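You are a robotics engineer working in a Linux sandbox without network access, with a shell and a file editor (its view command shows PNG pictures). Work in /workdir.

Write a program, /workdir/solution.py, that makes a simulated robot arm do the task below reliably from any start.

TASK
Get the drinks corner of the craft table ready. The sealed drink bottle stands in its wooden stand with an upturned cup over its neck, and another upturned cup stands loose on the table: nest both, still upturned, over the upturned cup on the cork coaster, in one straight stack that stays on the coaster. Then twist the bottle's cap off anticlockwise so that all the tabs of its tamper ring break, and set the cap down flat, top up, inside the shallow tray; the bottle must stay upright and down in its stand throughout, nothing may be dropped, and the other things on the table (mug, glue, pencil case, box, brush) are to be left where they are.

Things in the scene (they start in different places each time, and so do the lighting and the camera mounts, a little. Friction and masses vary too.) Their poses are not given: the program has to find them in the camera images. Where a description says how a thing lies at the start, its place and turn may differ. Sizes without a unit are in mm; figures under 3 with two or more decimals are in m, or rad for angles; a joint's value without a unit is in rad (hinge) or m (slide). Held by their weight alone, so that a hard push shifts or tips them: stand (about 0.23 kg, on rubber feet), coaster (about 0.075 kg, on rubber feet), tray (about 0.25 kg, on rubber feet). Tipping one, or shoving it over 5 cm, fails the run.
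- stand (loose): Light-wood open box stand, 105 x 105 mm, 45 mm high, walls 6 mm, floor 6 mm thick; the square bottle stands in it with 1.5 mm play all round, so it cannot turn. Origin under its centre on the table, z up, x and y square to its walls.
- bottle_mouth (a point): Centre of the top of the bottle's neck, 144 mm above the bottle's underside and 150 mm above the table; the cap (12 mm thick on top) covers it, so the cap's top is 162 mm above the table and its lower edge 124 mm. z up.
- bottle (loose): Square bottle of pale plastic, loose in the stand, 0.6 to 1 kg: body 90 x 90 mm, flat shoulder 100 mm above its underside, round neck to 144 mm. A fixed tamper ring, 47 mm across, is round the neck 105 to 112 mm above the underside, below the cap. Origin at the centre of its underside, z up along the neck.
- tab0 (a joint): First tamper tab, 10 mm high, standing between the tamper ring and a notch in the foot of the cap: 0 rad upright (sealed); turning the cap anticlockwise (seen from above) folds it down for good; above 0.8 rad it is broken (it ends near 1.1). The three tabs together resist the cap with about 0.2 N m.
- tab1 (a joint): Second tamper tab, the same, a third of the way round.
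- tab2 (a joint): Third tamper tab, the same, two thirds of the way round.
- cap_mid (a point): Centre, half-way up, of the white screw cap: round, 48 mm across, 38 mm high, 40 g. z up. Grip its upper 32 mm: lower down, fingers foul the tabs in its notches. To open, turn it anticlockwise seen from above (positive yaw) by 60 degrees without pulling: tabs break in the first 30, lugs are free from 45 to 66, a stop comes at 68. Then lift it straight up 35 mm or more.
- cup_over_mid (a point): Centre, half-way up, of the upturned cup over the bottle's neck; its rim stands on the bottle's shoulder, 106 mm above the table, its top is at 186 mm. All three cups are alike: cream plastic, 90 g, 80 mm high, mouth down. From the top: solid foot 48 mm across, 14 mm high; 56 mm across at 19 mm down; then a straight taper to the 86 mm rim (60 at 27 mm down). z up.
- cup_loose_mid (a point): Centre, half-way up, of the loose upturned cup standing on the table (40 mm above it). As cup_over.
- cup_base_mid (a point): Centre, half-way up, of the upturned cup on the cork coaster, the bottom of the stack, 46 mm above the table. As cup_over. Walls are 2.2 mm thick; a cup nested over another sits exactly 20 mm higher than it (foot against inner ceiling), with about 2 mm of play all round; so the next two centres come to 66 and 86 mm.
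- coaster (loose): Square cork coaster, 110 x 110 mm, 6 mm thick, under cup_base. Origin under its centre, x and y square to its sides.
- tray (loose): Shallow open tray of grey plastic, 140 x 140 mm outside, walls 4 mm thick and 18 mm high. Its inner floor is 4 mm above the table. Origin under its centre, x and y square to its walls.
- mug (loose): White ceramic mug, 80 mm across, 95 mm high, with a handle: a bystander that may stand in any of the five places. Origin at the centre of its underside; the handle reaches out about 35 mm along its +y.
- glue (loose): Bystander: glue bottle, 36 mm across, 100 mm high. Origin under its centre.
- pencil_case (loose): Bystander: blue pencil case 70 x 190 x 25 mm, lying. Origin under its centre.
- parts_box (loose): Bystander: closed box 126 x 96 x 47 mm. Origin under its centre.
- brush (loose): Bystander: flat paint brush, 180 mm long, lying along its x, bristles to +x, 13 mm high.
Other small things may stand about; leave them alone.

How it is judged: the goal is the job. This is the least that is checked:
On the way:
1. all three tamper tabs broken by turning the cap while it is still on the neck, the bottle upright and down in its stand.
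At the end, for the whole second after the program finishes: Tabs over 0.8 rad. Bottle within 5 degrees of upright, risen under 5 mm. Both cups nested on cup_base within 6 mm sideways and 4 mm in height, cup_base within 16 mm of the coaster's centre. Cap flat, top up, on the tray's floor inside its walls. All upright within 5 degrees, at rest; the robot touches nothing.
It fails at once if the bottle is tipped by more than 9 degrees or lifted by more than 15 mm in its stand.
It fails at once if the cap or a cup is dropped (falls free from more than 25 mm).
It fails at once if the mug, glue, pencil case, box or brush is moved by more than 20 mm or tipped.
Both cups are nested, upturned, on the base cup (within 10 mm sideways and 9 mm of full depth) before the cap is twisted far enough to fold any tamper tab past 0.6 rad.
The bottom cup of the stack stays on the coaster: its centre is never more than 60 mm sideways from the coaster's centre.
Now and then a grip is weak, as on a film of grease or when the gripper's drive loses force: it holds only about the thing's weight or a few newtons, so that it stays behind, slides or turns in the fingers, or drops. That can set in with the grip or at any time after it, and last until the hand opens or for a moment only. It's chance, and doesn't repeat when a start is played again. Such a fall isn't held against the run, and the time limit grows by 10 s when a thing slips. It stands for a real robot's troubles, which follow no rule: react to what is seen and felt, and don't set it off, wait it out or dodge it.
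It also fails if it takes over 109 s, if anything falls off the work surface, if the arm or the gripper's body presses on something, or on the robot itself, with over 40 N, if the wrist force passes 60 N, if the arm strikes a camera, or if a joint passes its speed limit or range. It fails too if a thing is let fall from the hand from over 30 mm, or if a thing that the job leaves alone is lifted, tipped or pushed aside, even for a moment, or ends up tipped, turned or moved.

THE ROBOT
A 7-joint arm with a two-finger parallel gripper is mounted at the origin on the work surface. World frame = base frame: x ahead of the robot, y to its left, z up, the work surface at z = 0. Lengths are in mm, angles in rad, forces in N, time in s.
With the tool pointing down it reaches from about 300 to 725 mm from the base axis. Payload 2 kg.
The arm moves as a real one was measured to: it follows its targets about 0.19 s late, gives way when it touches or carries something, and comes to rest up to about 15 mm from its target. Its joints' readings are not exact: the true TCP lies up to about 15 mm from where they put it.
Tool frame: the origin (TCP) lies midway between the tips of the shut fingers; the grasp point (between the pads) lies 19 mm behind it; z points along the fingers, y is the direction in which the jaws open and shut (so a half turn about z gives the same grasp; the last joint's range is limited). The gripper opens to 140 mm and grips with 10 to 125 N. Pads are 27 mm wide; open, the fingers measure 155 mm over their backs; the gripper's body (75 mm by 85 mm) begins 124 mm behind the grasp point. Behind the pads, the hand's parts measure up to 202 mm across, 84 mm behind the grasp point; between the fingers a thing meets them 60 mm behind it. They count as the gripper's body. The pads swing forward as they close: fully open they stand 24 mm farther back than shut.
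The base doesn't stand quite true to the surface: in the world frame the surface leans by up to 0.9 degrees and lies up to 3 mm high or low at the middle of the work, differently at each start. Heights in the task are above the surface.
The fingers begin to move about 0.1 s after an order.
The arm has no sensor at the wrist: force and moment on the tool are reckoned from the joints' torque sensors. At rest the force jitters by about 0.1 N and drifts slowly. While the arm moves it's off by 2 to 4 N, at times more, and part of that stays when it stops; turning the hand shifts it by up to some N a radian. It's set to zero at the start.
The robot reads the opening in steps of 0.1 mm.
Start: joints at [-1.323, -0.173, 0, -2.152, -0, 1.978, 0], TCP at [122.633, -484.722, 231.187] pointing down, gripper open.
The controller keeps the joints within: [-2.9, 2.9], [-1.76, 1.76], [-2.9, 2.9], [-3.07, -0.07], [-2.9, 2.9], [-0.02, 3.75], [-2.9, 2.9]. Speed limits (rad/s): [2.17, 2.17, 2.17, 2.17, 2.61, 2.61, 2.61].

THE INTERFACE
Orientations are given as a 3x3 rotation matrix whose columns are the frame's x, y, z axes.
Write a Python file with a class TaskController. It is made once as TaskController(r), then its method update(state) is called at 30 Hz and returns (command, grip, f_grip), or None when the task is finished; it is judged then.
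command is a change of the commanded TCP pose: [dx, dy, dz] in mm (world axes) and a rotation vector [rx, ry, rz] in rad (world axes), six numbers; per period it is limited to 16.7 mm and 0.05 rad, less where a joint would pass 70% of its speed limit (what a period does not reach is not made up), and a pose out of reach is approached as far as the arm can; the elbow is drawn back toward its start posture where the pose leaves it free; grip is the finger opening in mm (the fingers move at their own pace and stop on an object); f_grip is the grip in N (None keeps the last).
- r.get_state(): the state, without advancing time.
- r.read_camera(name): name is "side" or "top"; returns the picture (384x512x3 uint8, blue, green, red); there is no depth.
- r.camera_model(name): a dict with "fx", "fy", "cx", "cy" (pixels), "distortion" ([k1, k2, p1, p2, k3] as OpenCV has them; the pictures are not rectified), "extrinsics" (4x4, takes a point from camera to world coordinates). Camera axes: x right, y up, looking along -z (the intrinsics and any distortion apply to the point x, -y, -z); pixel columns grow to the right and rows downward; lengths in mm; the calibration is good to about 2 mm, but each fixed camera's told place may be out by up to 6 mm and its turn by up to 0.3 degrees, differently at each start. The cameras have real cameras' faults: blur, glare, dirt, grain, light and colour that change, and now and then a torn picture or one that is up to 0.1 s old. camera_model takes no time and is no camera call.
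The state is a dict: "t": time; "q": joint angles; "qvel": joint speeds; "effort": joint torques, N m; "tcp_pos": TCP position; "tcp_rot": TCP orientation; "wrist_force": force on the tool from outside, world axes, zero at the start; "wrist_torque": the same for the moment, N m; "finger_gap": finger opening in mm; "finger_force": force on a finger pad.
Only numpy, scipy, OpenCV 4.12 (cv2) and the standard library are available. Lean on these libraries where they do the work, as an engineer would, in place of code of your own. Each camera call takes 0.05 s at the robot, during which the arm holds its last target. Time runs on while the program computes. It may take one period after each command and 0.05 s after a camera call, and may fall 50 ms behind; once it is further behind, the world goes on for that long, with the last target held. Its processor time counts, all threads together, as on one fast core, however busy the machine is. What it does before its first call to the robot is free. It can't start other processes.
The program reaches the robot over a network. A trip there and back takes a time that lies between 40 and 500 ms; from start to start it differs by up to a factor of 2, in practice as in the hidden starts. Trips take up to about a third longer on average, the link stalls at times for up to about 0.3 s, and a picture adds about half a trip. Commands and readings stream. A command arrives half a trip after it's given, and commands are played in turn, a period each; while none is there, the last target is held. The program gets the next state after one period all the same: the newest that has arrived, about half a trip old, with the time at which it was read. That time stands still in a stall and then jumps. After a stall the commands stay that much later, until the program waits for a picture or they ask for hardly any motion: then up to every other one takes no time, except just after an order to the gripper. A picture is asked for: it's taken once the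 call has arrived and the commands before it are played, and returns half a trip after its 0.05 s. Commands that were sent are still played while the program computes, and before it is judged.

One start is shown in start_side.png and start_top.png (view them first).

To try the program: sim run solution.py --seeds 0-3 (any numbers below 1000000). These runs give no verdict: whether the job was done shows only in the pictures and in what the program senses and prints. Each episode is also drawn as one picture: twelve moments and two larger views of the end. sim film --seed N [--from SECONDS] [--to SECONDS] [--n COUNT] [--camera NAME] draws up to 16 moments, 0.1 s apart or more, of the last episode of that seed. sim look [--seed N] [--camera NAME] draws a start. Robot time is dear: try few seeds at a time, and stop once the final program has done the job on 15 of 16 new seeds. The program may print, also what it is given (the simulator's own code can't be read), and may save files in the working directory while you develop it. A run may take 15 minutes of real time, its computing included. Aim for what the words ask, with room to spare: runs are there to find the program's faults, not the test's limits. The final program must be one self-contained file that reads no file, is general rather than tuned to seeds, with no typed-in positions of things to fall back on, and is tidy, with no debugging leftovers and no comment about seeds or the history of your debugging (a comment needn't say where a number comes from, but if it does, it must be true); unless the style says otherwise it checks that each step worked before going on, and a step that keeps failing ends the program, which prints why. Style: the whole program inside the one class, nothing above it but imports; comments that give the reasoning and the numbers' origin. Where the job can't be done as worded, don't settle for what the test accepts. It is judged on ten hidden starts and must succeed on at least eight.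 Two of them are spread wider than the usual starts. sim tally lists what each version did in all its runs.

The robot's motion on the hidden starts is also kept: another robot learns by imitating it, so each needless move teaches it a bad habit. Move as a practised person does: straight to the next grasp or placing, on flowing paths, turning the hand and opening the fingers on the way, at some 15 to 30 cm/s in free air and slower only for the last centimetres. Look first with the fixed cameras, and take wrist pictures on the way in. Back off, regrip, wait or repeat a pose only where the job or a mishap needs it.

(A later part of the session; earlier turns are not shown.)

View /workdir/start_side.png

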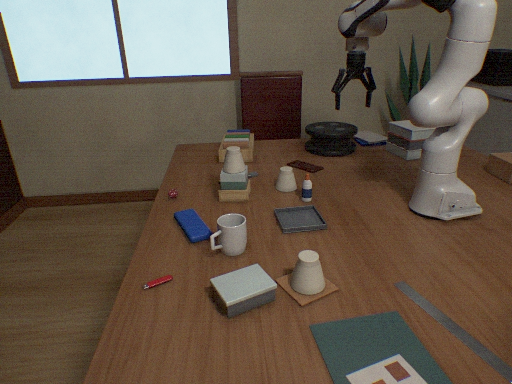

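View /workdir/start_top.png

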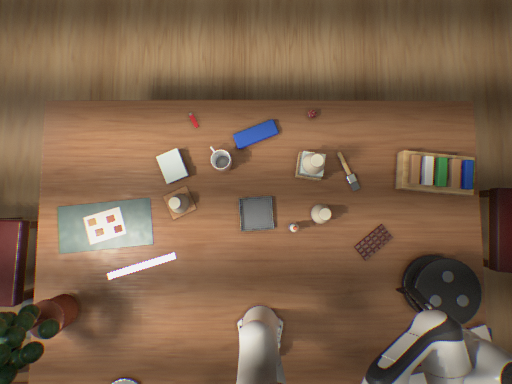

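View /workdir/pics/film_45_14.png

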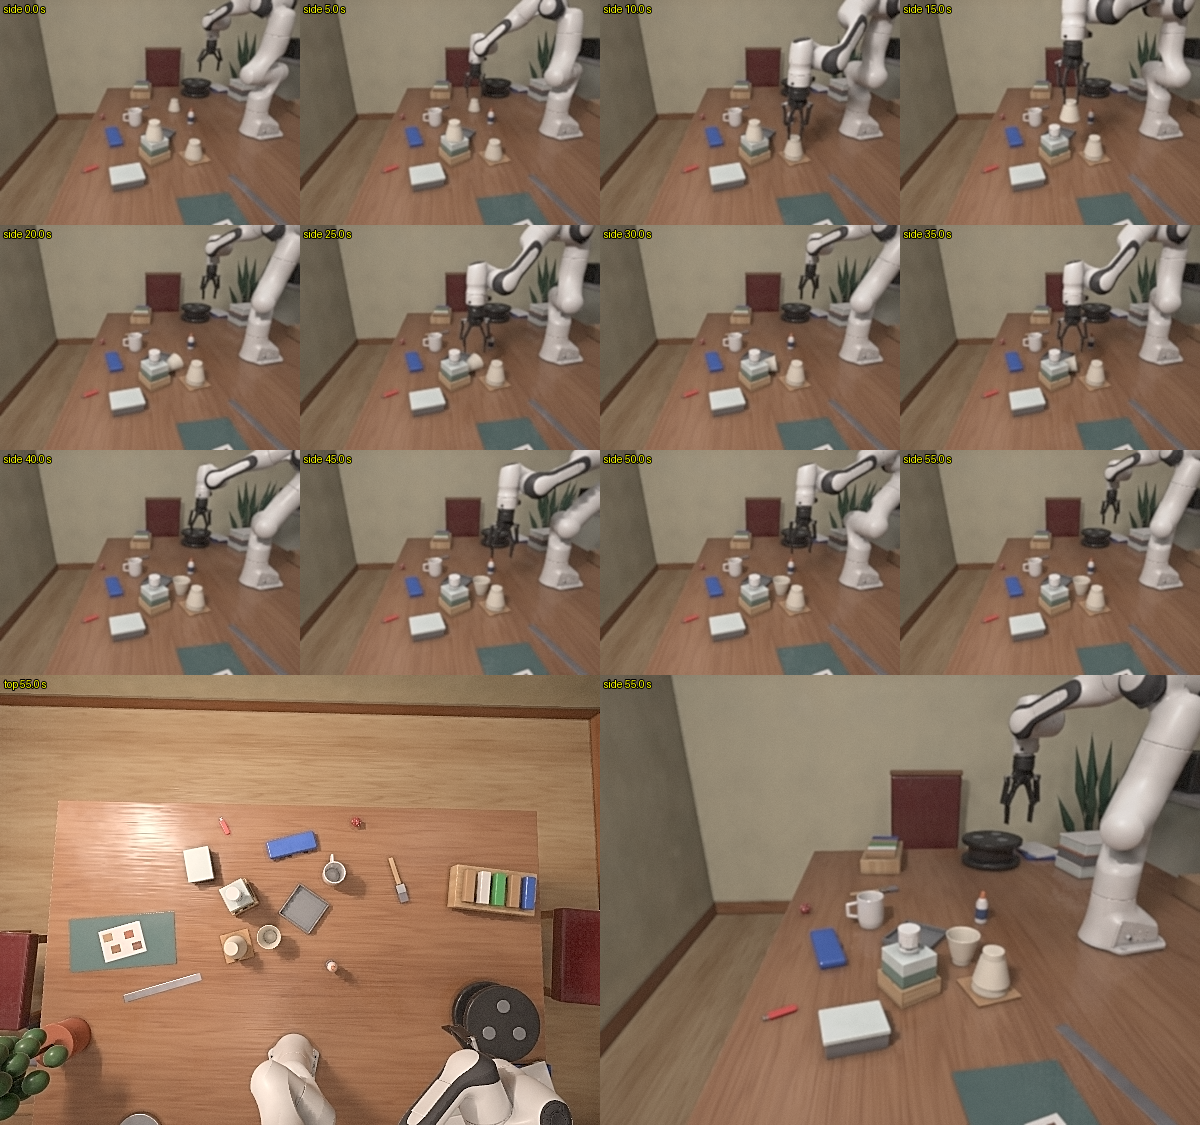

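```bash
cd /workdir && sim run solution.py --seeds 200-207
```

```text
seed 200: ran (29.87 s, 0.97 s of it while the program computed)
  peaks (forces smoothed over 0.04 s; joint_speed as a share of its limit): {'wrist_N': 9.86, 'joint_speed': 0.43}
  printed:
      7.3 s  grip at 'loose': 45.2 mm, 40 N
     10.9 s  set down on 'stack', -1.0 mm from the expected height
     14.1 s  grip at 'bottle': 45.2 mm, 40 N
     17.1 s  set down on 'stack', -2.0 mm from the expected height
     20.8 s  grip at 'bottle': 44.8 mm, 59 N
     26.8 s  set down on 'tray', -1.5 mm from the expected height
     28.2 s  finished
seed 201: ran (34.26 s, 0.97 s of it while the program computed)
  peaks (forces smoothed over 0.04 s; joint_speed as a share of its limit): {'wrist_N': 10.04, 'joint_speed': 0.41}
  printed:
      7.2 s  grip at 'loose': 45.1 mm, 40 N
     10.9 s  set down on 'stack', -0.8 mm from the expected height
     15.8 s  grip at 'bottle': 45.3 mm, 41 N
     20.5 s  set down on 'stack', -2.8 mm from the expected height
     25.7 s  grip at 'bottle': 44.8 mm, 59 N
     31.5 s  set down on 'tray', +0.2 mm from the expected height
     32.8 s  finished
seed 202: ran (30.77 s, 0.98 s of it while the program computed)
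  peaks (forces smoothed over 0.04 s; joint_speed as a share of its limit): {'wrist_N': 6.2, 'joint_speed': 0.43}
  printed:
      6.7 s  grip at 'loose': 45.1 mm, 40 N
     11.1 s  set down on 'stack', -1.8 mm from the expected height
     15.1 s  grip at 'bottle': 45.0 mm, 40 N
     18.5 s  set down on 'stack', -1.4 mm from the expected height
     22.2 s  grip at 'bottle': 44.6 mm, 59 N
     27.7 s  set down on 'tray', -0.1 mm from the expected height
     29.2 s  finished
seed 203: ran (33.53 s, 0.97 s of it while the program computed)
  peaks (forces smoothed over 0.04 s; joint_speed as a share of its limit): {'wrist_N': 8.12, 'joint_speed': 0.42}
  printed:
      6.7 s  grip at 'loose': 45.2 mm, 41 N
     10.5 s  set down on 'stack', -2.9 mm from the expected height
     15.2 s  grip at 'bottle': 45.3 mm, 41 N
     19.8 s  set down on 'stack', -3.9 mm from the expected height
     25.1 s  grip at 'bottle': 44.8 mm, 59 N
     30.7 s  set down on 'tray', -1.7 mm from the expected height
     32.0 s  finished
seed 204: ran (33.51 s, 0.96 s of it while the program computed)
  peaks (forces smoothed over 0.04 s; joint_speed as a share of its limit): {'wrist_N': 8.21, 'joint_speed': 0.43}
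  printed:
      7.9 s  grip at 'loose': 45.1 mm, 40 N
     12.5 s  set down on 'stack', -0.2 mm from the expected height
     16.8 s  grip at 'bottle': 45.3 mm, 40 N
     20.8 s  set down on 'stack', -2.6 mm from the expected height
     25.2 s  grip at 'bottle': 44.8 mm, 59 N
     30.7 s  set down on 'tray', -0.0 mm from the expected height
     32.0 s  finished
seed 205: ran (33.54 s, 0.97 s of it while the program computed)
  peaks (forces smoothed over 0.04 s; joint_speed as a share of its limit): {'wrist_N': 9.22, 'joint_speed': 0.43}
  printed:
      8.3 s  grip at 'loose': 45.1 mm, 41 N
     12.4 s  set down on 'stack', -0.9 mm from the expected height
     16.5 s  grip at 'bottle': 45.0 mm, 40 N
     20.2 s  set down on 'stack', -1.3 mm from the expected height
     24.3 s  grip at 'bottle': 44.6 mm, 60 N
     30.6 s  set down on 'tray', -1.6 mm from the expected height
     32.0 s  finished
seed 206: ran (33.86 s, 0.97 s of it while the program computed)
  peaks (forces smoothed over 0.04 s; joint_speed as a share of its limit): {'wrist_N': 6.97, 'joint_speed': 0.42}
  printed:
      6.2 s  grip at 'loose': 44.8 mm, 40 N
      9.5 s  set down on 'stack', +2.1 mm from the expected height
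     13.4 s  grip at 'bottle': 45.0 mm, 40 N
     16.9 s  set down on 'stack', +0.3 mm from the expected height
     20.5 s  grip at 'bottle': 44.5 mm, 60 N
     21.1 s  cap slipped
     22.0 s  grip at 'bottle': 44.5 mm, 60 N
     25.6 s  cap slipped
     26.6 s  grip at 'bottle': 44.5 mm, 60 N
     30.8 s  set down on 'tray', -1.5 mm from the expected height
     32.3 s  finished
seed 207: ran (28.99 s, 0.97 s of it while the program computed)
  peaks (forces smoothed over 0.04 s; joint_speed as a share of its limit): {'wrist_N': 7.5, 'joint_speed': 0.44}
  printed:
      6.5 s  grip at 'loose': 45.2 mm, 41 N
     10.1 s  set down on 'stack', +0.3 mm from the expected height
     13.5 s  grip at 'bottle': 45.1 mm, 41 N
     14.2 s  cup slipped
     15.0 s  grip at 'bottle': 45.1 mm, 41 N
     17.8 s  set down on 'stack', +0.1 mm from the expected height
     20.9 s  grip at 'bottle': 44.6 mm, 59 N
     26.2 s  set down on 'tray', +0.6 mm from the expected height
     27.5 s  finished
seed 200 drawn, picture: /workdir/pics/film_53_200.png
seed 201 drawn, picture: /workdir/pics/film_53_201.png
seed 202 drawn, picture: /workdir/pics/film_53_202.png
seed 203 drawn, picture: /workdir/pics/film_53_203.png
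seed 204 drawn, picture: /workdir/pics/film_53_204.png
seed 205 drawn, picture: /workdir/pics/film_53_205.png
seed 206 drawn, picture: /workdir/pics/film_53_206.png
seed 207 drawn, picture: /workdir/pics/film_53_207.png
8 run
```

```bash
cd /workdir && cat > endm.py <<'E'
import sys,cv2,glob,numpy as np
rows=[]
for f in sys.argv[1:]:
    im=cv2.imread(f); top=im[675:,:600]; side=im[675:,600:]
    a=cv2.resize(top[130:330,150:450],None,fx=1.6,fy=1.6,interpolation=cv2.INTER_CUBIC)
    b=cv2.resize(side[170:370,170:470],None,fx=1.6,fy=1.6,interpolation=cv2.INTER_CUBIC)
    t=np.hstack([a,b]); cv2.putText(t,f[-7:-4],(4,20),0,.7,(0,255,255),2); rows.append(t)
if len(rows)%2: rows.append(rows[0]*0)
cv2.imwrite('m.png',np.vstack([np.hstack(rows[i:i+2]) for i in range(0,len(rows),2)]))
E
python3 endm.py pics/film_53_20[0-7].png
```

View /workdir/m.png

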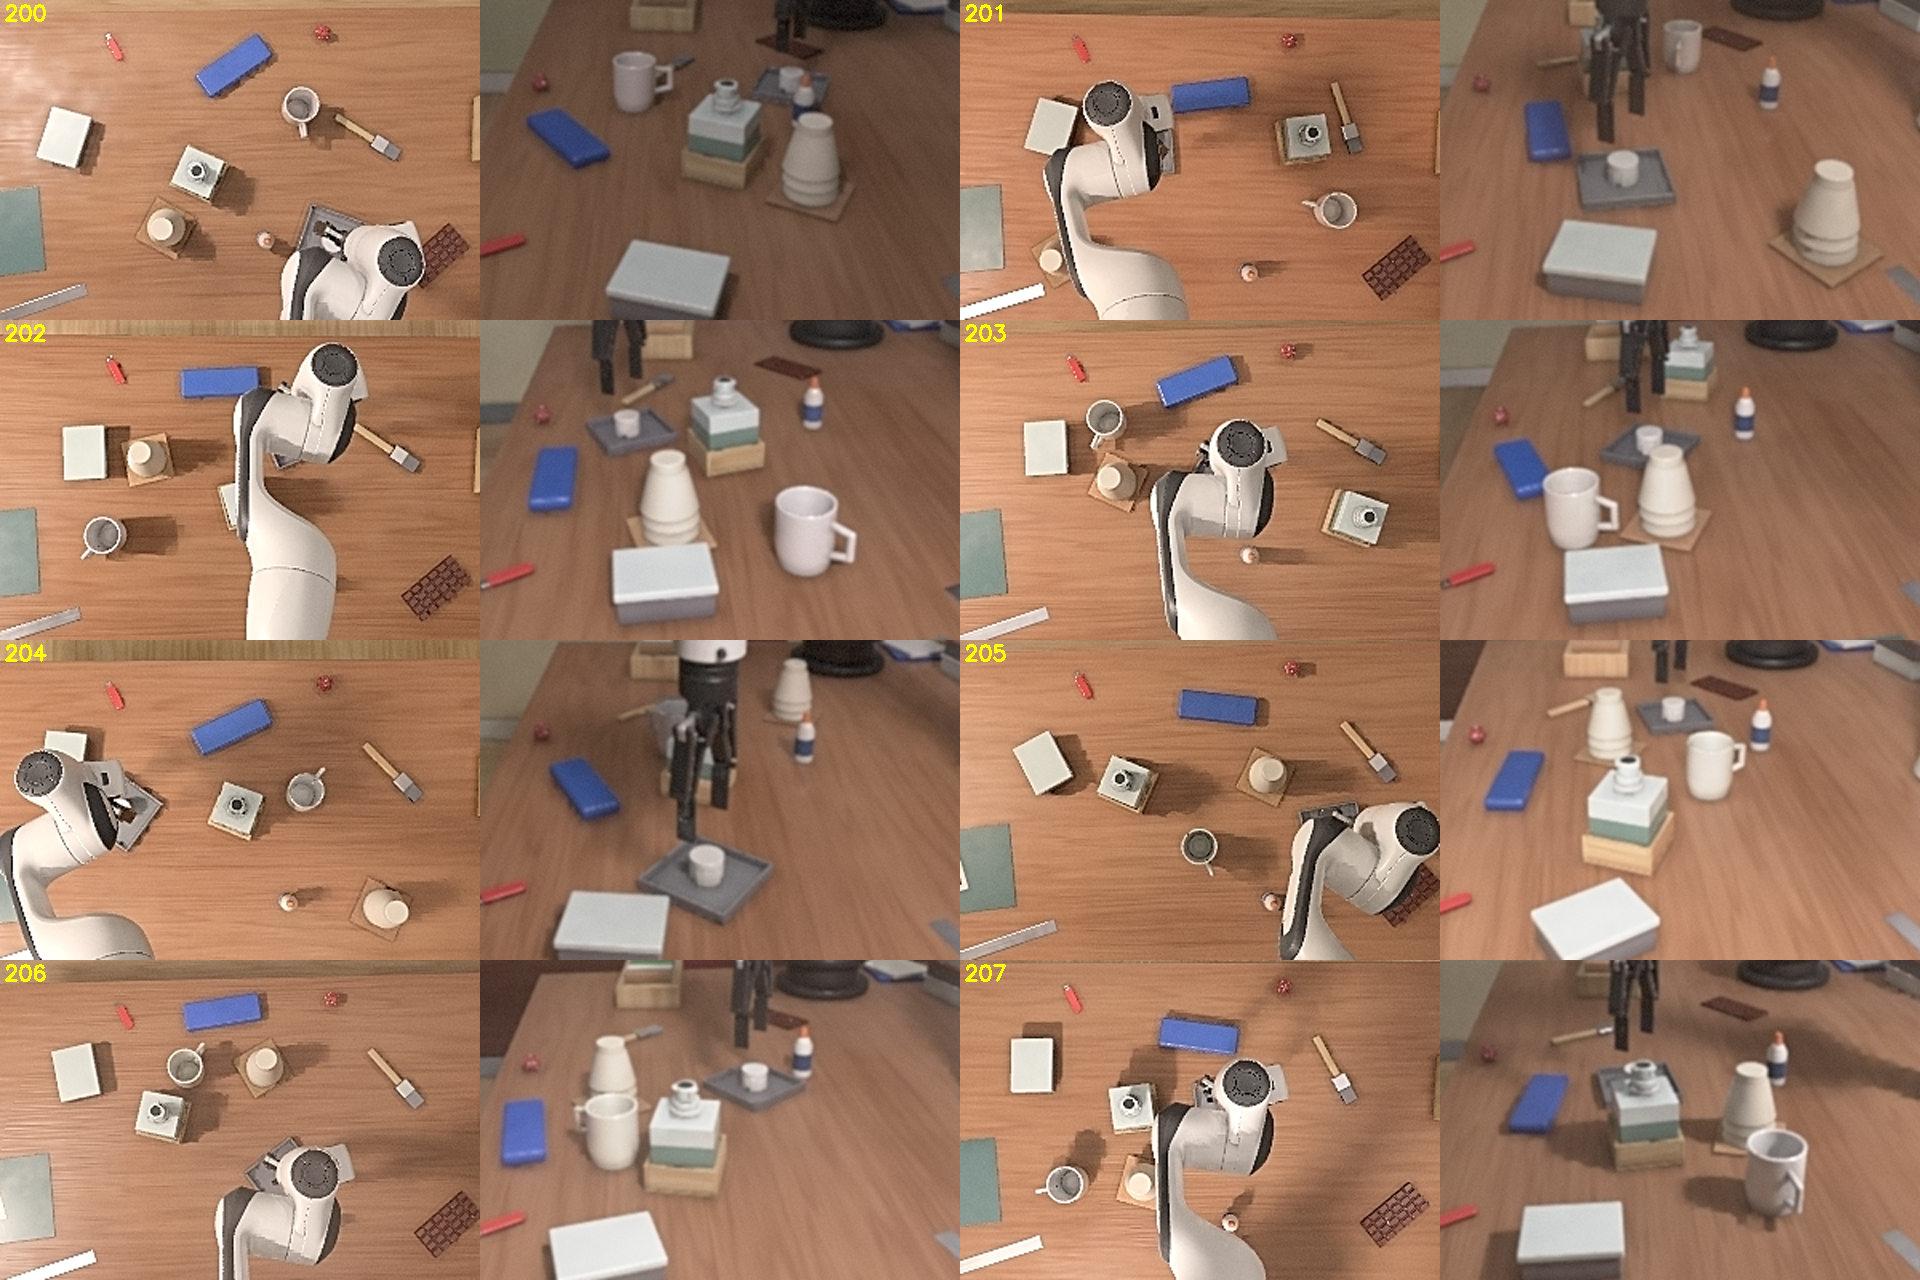

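```bash
cd /workdir && sim film --seed 206 --from 20 --to 29 --n 16 --camera side; sim film --seed 207 --from 24 --to 29 --n 6 --camera top; sim run solution.py --seeds 208-215
```

```text
picture: /workdir/pics/part_2_206.png
picture: /workdir/pics/part_3_207.png
seed 208: ran (34.3 s, 0.98 s of it while the program computed)
  peaks (forces smoothed over 0.04 s; joint_speed as a share of its limit): {'wrist_N': 5.01, 'joint_speed': 0.43}
  printed:
      7.3 s  grip at 'loose': 45.1 mm, 41 N
     10.3 s  set down on 'stack', +0.8 mm from the expected height
     15.4 s  grip at 'bottle': 45.2 mm, 40 N
     19.9 s  set down on 'stack', -2.6 mm from the expected height
     24.3 s  grip at 'bottle': 44.8 mm, 59 N
     31.2 s  set down on 'tray', -3.7 mm from the expected height
     32.7 s  finished
seed 209: ran (29.77 s, 0.97 s of it while the program computed)
  peaks (forces smoothed over 0.04 s; joint_speed as a share of its limit): {'wrist_N': 6.91, 'joint_speed': 0.43}
  printed:
      7.9 s  grip at 'loose': 45.3 mm, 40 N
     10.9 s  set down on 'stack', +0.2 mm from the expected height
     14.5 s  grip at 'bottle': 45.2 mm, 40 N
     17.8 s  set down on 'stack', -0.2 mm from the expected height
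     21.6 s  grip at 'bottle': 44.7 mm, 59 N
     26.9 s  set down on 'tray', +2.8 mm from the expected height
     28.1 s  finished
seed 210: ran (32.15 s, 0.98 s of it while the program computed)
  peaks (forces smoothed over 0.04 s; joint_speed as a share of its limit): {'wrist_N': 7.62, 'joint_speed': 0.5}
  printed:
      7.0 s  grip at 'loose': 45.0 mm, 40 N
      7.7 s  cup slipped
      8.5 s  grip at 'loose': 44.8 mm, 40 N
     11.7 s  set down on 'stack', +0.4 mm from the expected height
     14.7 s  grip at 'bottle': 45.0 mm, 40 N
     17.8 s  set down on 'stack', +0.4 mm from the expected height
     21.7 s  grip at 'bottle': 44.6 mm, 60 N
     22.5 s  cap slipped
     23.4 s  grip at 'bottle': 44.6 mm, 60 N
     29.2 s  set down on 'tray', +2.1 mm from the expected height
     30.6 s  finished
seed 211: ran (32.44 s, 0.97 s of it while the program computed)
  peaks (forces smoothed over 0.04 s; joint_speed as a share of its limit): {'wrist_N': 7.5, 'joint_speed': 0.52}
  printed:
      8.1 s  grip at 'loose': 45.0 mm, 40 N
     11.4 s  set down on 'stack', -0.3 mm from the expected height
     16.1 s  grip at 'bottle': 45.2 mm, 40 N
     19.3 s  set down on 'stack', -1.5 mm from the expected height
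     23.4 s  grip at 'bottle': 44.7 mm, 59 N
     29.4 s  set down on 'tray', -1.3 mm from the expected height
     30.8 s  finished
seed 212: ran (36.31 s, 0.98 s of it while the program computed)
  peaks (forces smoothed over 0.04 s; joint_speed as a share of its limit): {'wrist_N': 7.86, 'joint_speed': 0.41}
  printed:
      7.1 s  grip at 'loose': 45.2 mm, 41 N
      8.4 s  cup slipped
     10.0 s  grip at 'loose': 45.1 mm, 40 N
     14.6 s  set down on 'stack', -1.6 mm from the expected height
     19.1 s  grip at 'bottle': 45.2 mm, 41 N
     22.6 s  set down on 'stack', -2.8 mm from the expected height
     26.8 s  grip at 'bottle': 44.7 mm, 60 N
     33.2 s  set down on 'tray', -2.1 mm from the expected height
     34.7 s  finished
seed 213: ran (30.94 s, 0.96 s of it while the program computed)
  peaks (forces smoothed over 0.04 s; joint_speed as a share of its limit): {'wrist_N': 7.22, 'joint_speed': 0.42}
  printed:
      6.8 s  grip at 'loose': 45.1 mm, 40 N
     10.7 s  set down on 'stack', -0.0 mm from the expected height
     14.2 s  grip at 'bottle': 45.1 mm, 41 N
     17.4 s  set down on 'stack', -1.3 mm from the expected height
     21.3 s  grip at 'bottle': 44.6 mm, 60 N
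     28.1 s  set down on 'tray', -3.4 mm from the expected height
     29.4 s  finished
seed 214: ran (31.82 s, 0.98 s of it while the program computed)
  peaks (forces smoothed over 0.04 s; joint_speed as a share of its limit): {'wrist_N': 7.12, 'joint_speed': 0.43}
  printed:
      7.8 s  grip at 'loose': 45.3 mm, 41 N
     10.9 s  set down on 'stack', -1.0 mm from the expected height
     14.8 s  grip at 'bottle': 45.2 mm, 41 N
     18.5 s  set down on 'stack', -1.8 mm from the expected height
     22.3 s  grip at 'bottle': 44.7 mm, 59 N
     22.9 s  cap slipped
     23.8 s  grip at 'bottle': 44.8 mm, 59 N
     28.9 s  set down on 'tray', +0.9 mm from the expected height
     30.3 s  finished
seed 215: ran (32.11 s, 0.97 s of it while the program computed)
  peaks (forces smoothed over 0.04 s; joint_speed as a share of its limit): {'wrist_N': 6.0, 'joint_speed': 0.54}
  printed:
      7.5 s  grip at 'loose': 45.0 mm, 40 N
     10.8 s  set down on 'stack', -1.6 mm from the expected height
     15.2 s  grip at 'bottle': 45.3 mm, 40 N
     19.4 s  set down on 'stack', -4.1 mm from the expected height
     23.5 s  grip at 'bottle': 44.8 mm, 59 N
     29.3 s  set down on 'tray', -1.9 mm from the expected height
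     30.6 s  finished
seed 208 drawn, picture: /workdir/pics/film_61_208.png
seed 209 drawn, picture: /workdir/pics/film_61_209.png
seed 210 drawn, picture: /workdir/pics/film_61_210.png
seed 211 drawn, picture: /workdir/pics/film_61_211.png
seed 212 drawn, picture: /workdir/pics/film_61_212.png
seed 213 drawn, picture: /workdir/pics/film_61_213.png
seed 214 drawn, picture: /workdir/pics/film_61_214.png
seed 215 drawn, picture: /workdir/pics/film_61_215.png
8 run
```

```bash
cd /workdir && python3 endm.py pics/film_61_2*.png; sim tally
```

View /workdir/m.png

View /workdir/pics/part_2_206.png

View /workdir/pics/part_3_207.png

```text
version 1, cap.py: 2 runs, on seeds 0-1; peak wrist force 0 N, highest fall 0 mm, largest shift of a thing to be left alone 0 mm
version 2, exp1.py: 1 runs, on seeds 1; peak wrist force 1 N, highest fall 0 mm, largest shift of a thing to be left alone 0 mm
version 3, cap.py: 12 runs, on seeds 2-13; peak wrist force 0 N, highest fall 0 mm, largest shift of a thing to be left alone 0 mm
version 4, exp2.py: 3 runs, on seeds 3-5; peak wrist force 3 N, highest fall 0 mm, largest shift of a thing to be left alone 0 mm
version 5, dev.py: 1 runs, on seeds 1; peak wrist force 5 N, highest fall 0 mm, largest shift of a thing to be left alone 0 mm
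version 6, dev.py: 4 runs, on seeds 0-3; peak wrist force 18 N, highest fall 2 mm, largest shift of a thing to be left alone 0 mm
version 7, dev.py: 1 runs, on seeds 4; peak wrist force 7 N, highest fall 0 mm, largest shift of a thing to be left alone 0 mm
version 8, dev.py: 4 runs, on seeds 5-8; peak wrist force 9 N, highest fall 0 mm, largest shift of a thing to be left alone 0 mm
version 9, dev.py: 4 runs, on seeds 9-12; peak wrist force 8 N, highest fall 154 mm, largest shift of a thing to be left alone 0 mm
version 10, dev.py: 12 runs, on seeds 100-111; peak wrist force 10 N, highest fall 0 mm, largest shift of a thing to be left alone 0 mm
version 11, dev.py: 1 runs, on seeds 14; peak wrist force 12 N, highest fall 68 mm, largest shift of a thing to be left alone 0 mm
version 12, solution.py as it stands: 16 runs, on seeds 200-215; peak wrist force 10 N, highest fall 0 mm, largest shift of a thing to be left alone 0 mm
```

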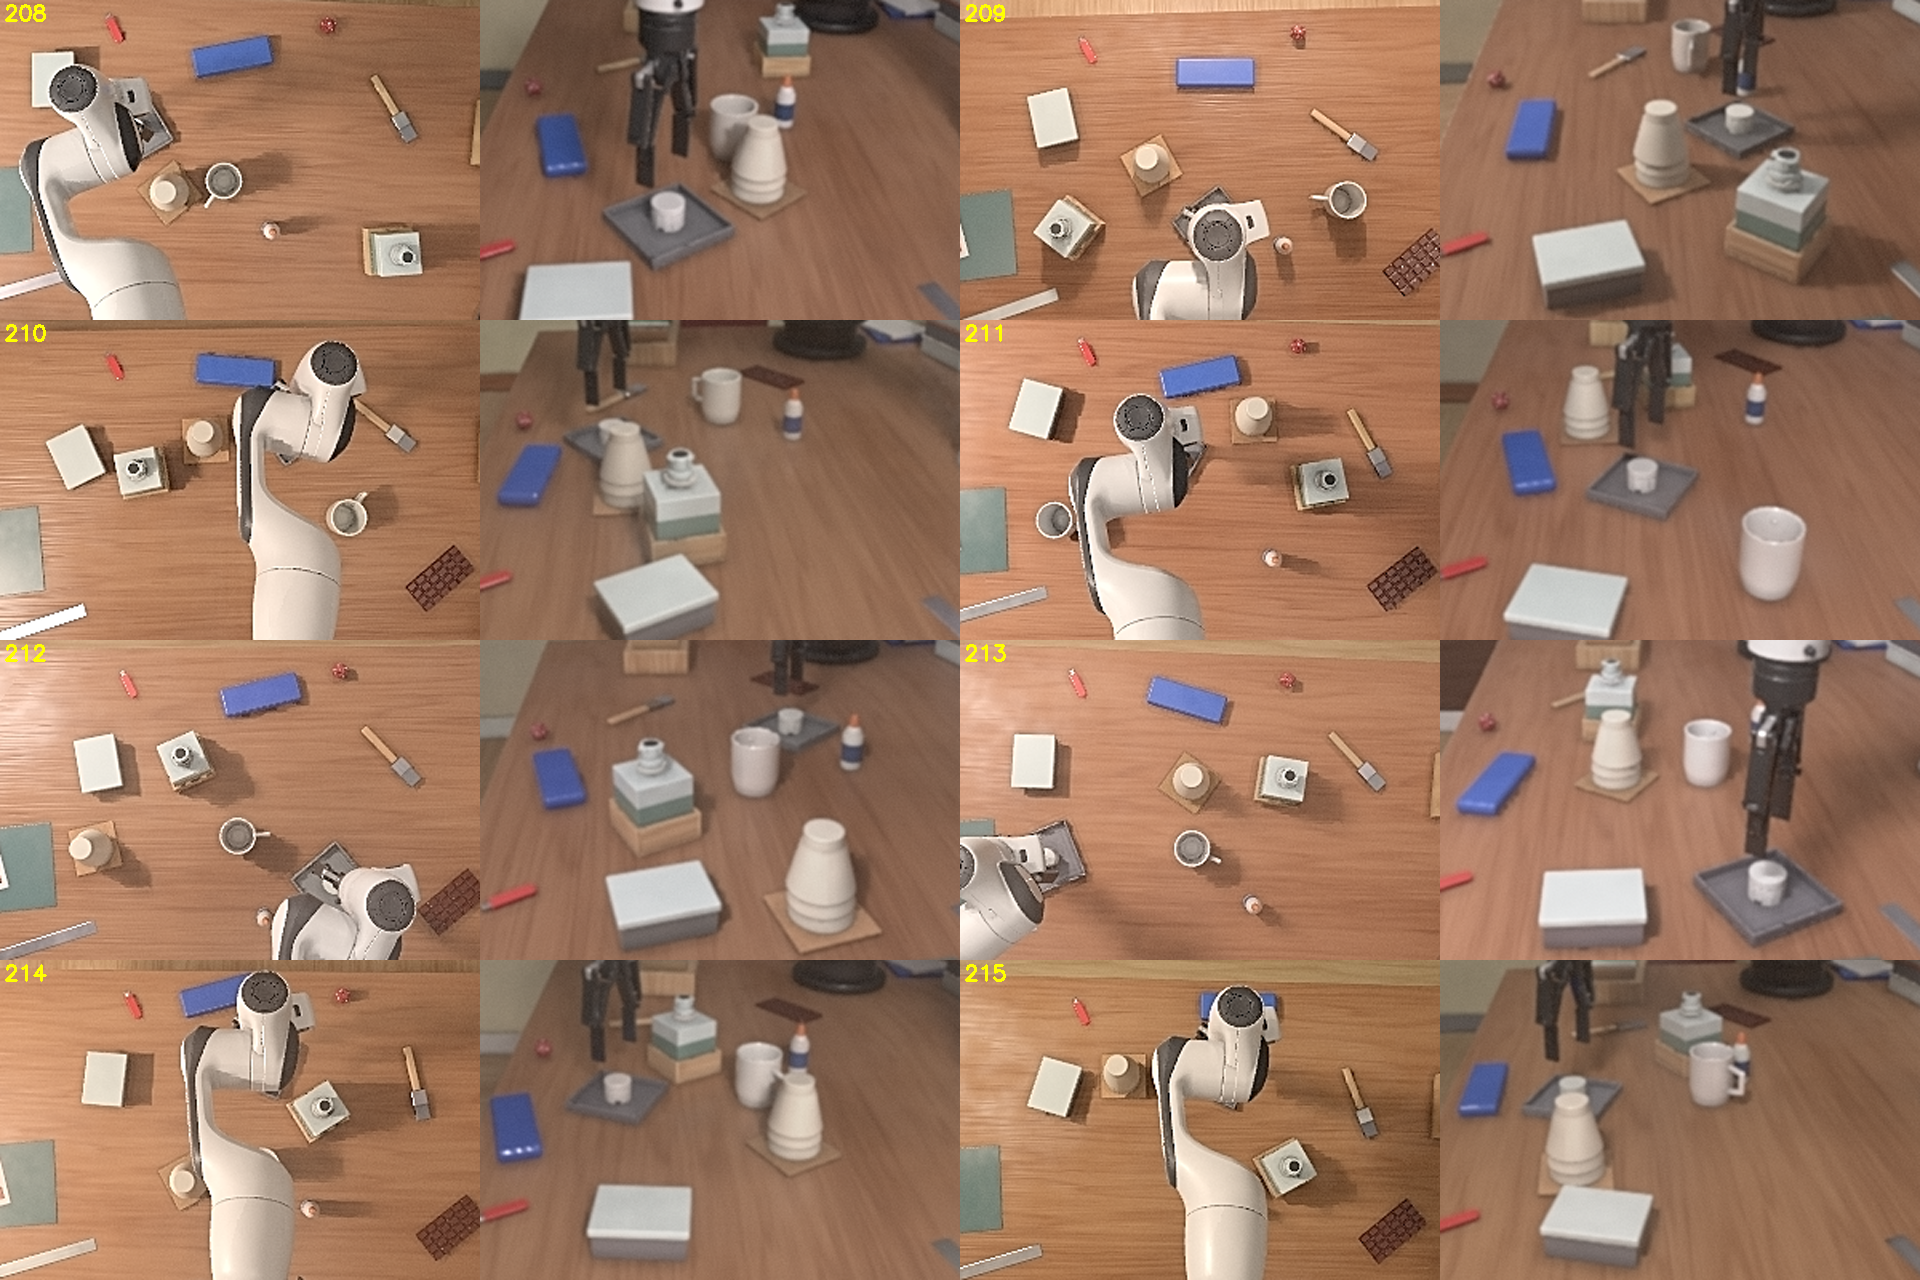

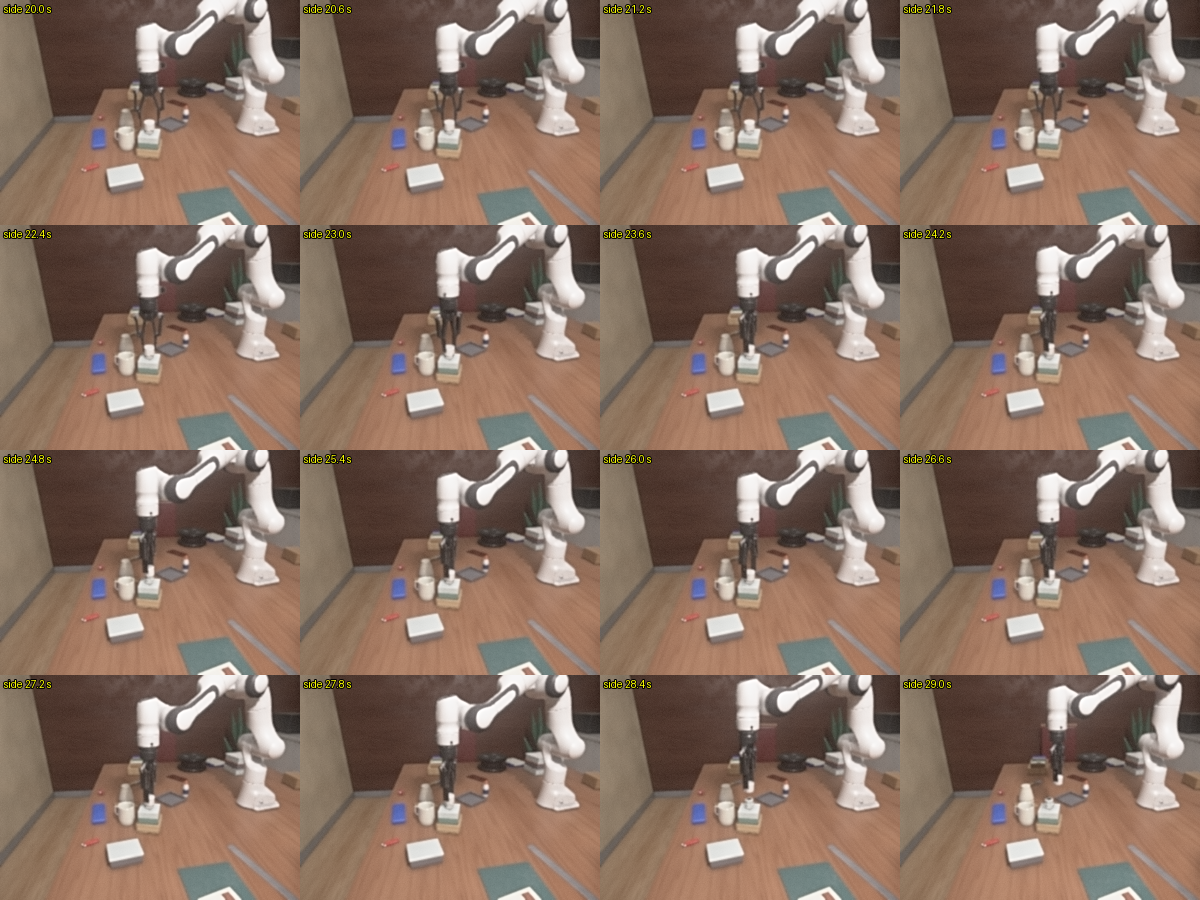

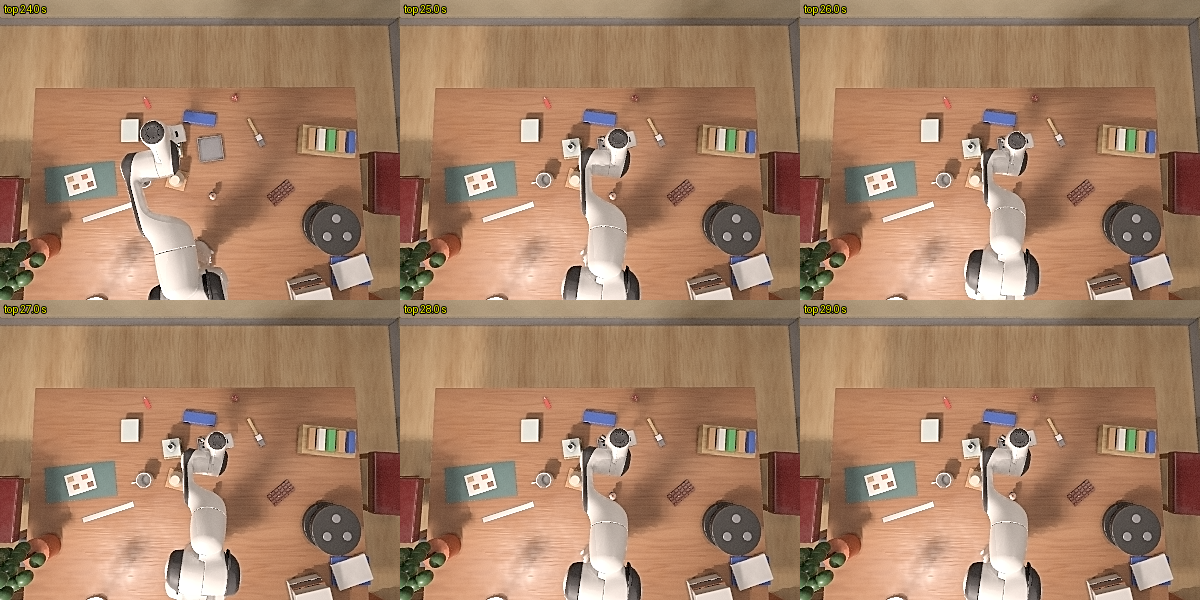

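```bash
cd /workdir && grep -n -i -E "seed|debug|todo|open\(|pickle|imwrite" solution.py; python3 - <<'E'
import ast,re
s=open('solution.py').read(); t=ast.parse(s)
print([type(n).__name__ for n in t.body])
c=t.body[-1]
names=[n.name for n in c.body if hasattr(n,'name')]+[x.id for n in c.body if isinstance(n,ast.Assign) for x in ast.walk(n.targets[0]) if isinstance(x,ast.Name)]
print('unused:',[n for n in names if len(re.findall(r'\b'+n+r'\b',s))<2])
E
sim tally | tail -1
```

```text
['ImportFrom', 'ImportFrom', 'Import', 'Import', 'ImportFrom', 'ImportFrom', 'ImportFrom', 'ClassDef']
unused: ['__init__', 'update']
version 12, solution.py as it stands: 16 runs, on seeds 200-215; peak wrist force 10 N, highest fall 0 mm, largest shift of a thing to be left alone 0 mm
```

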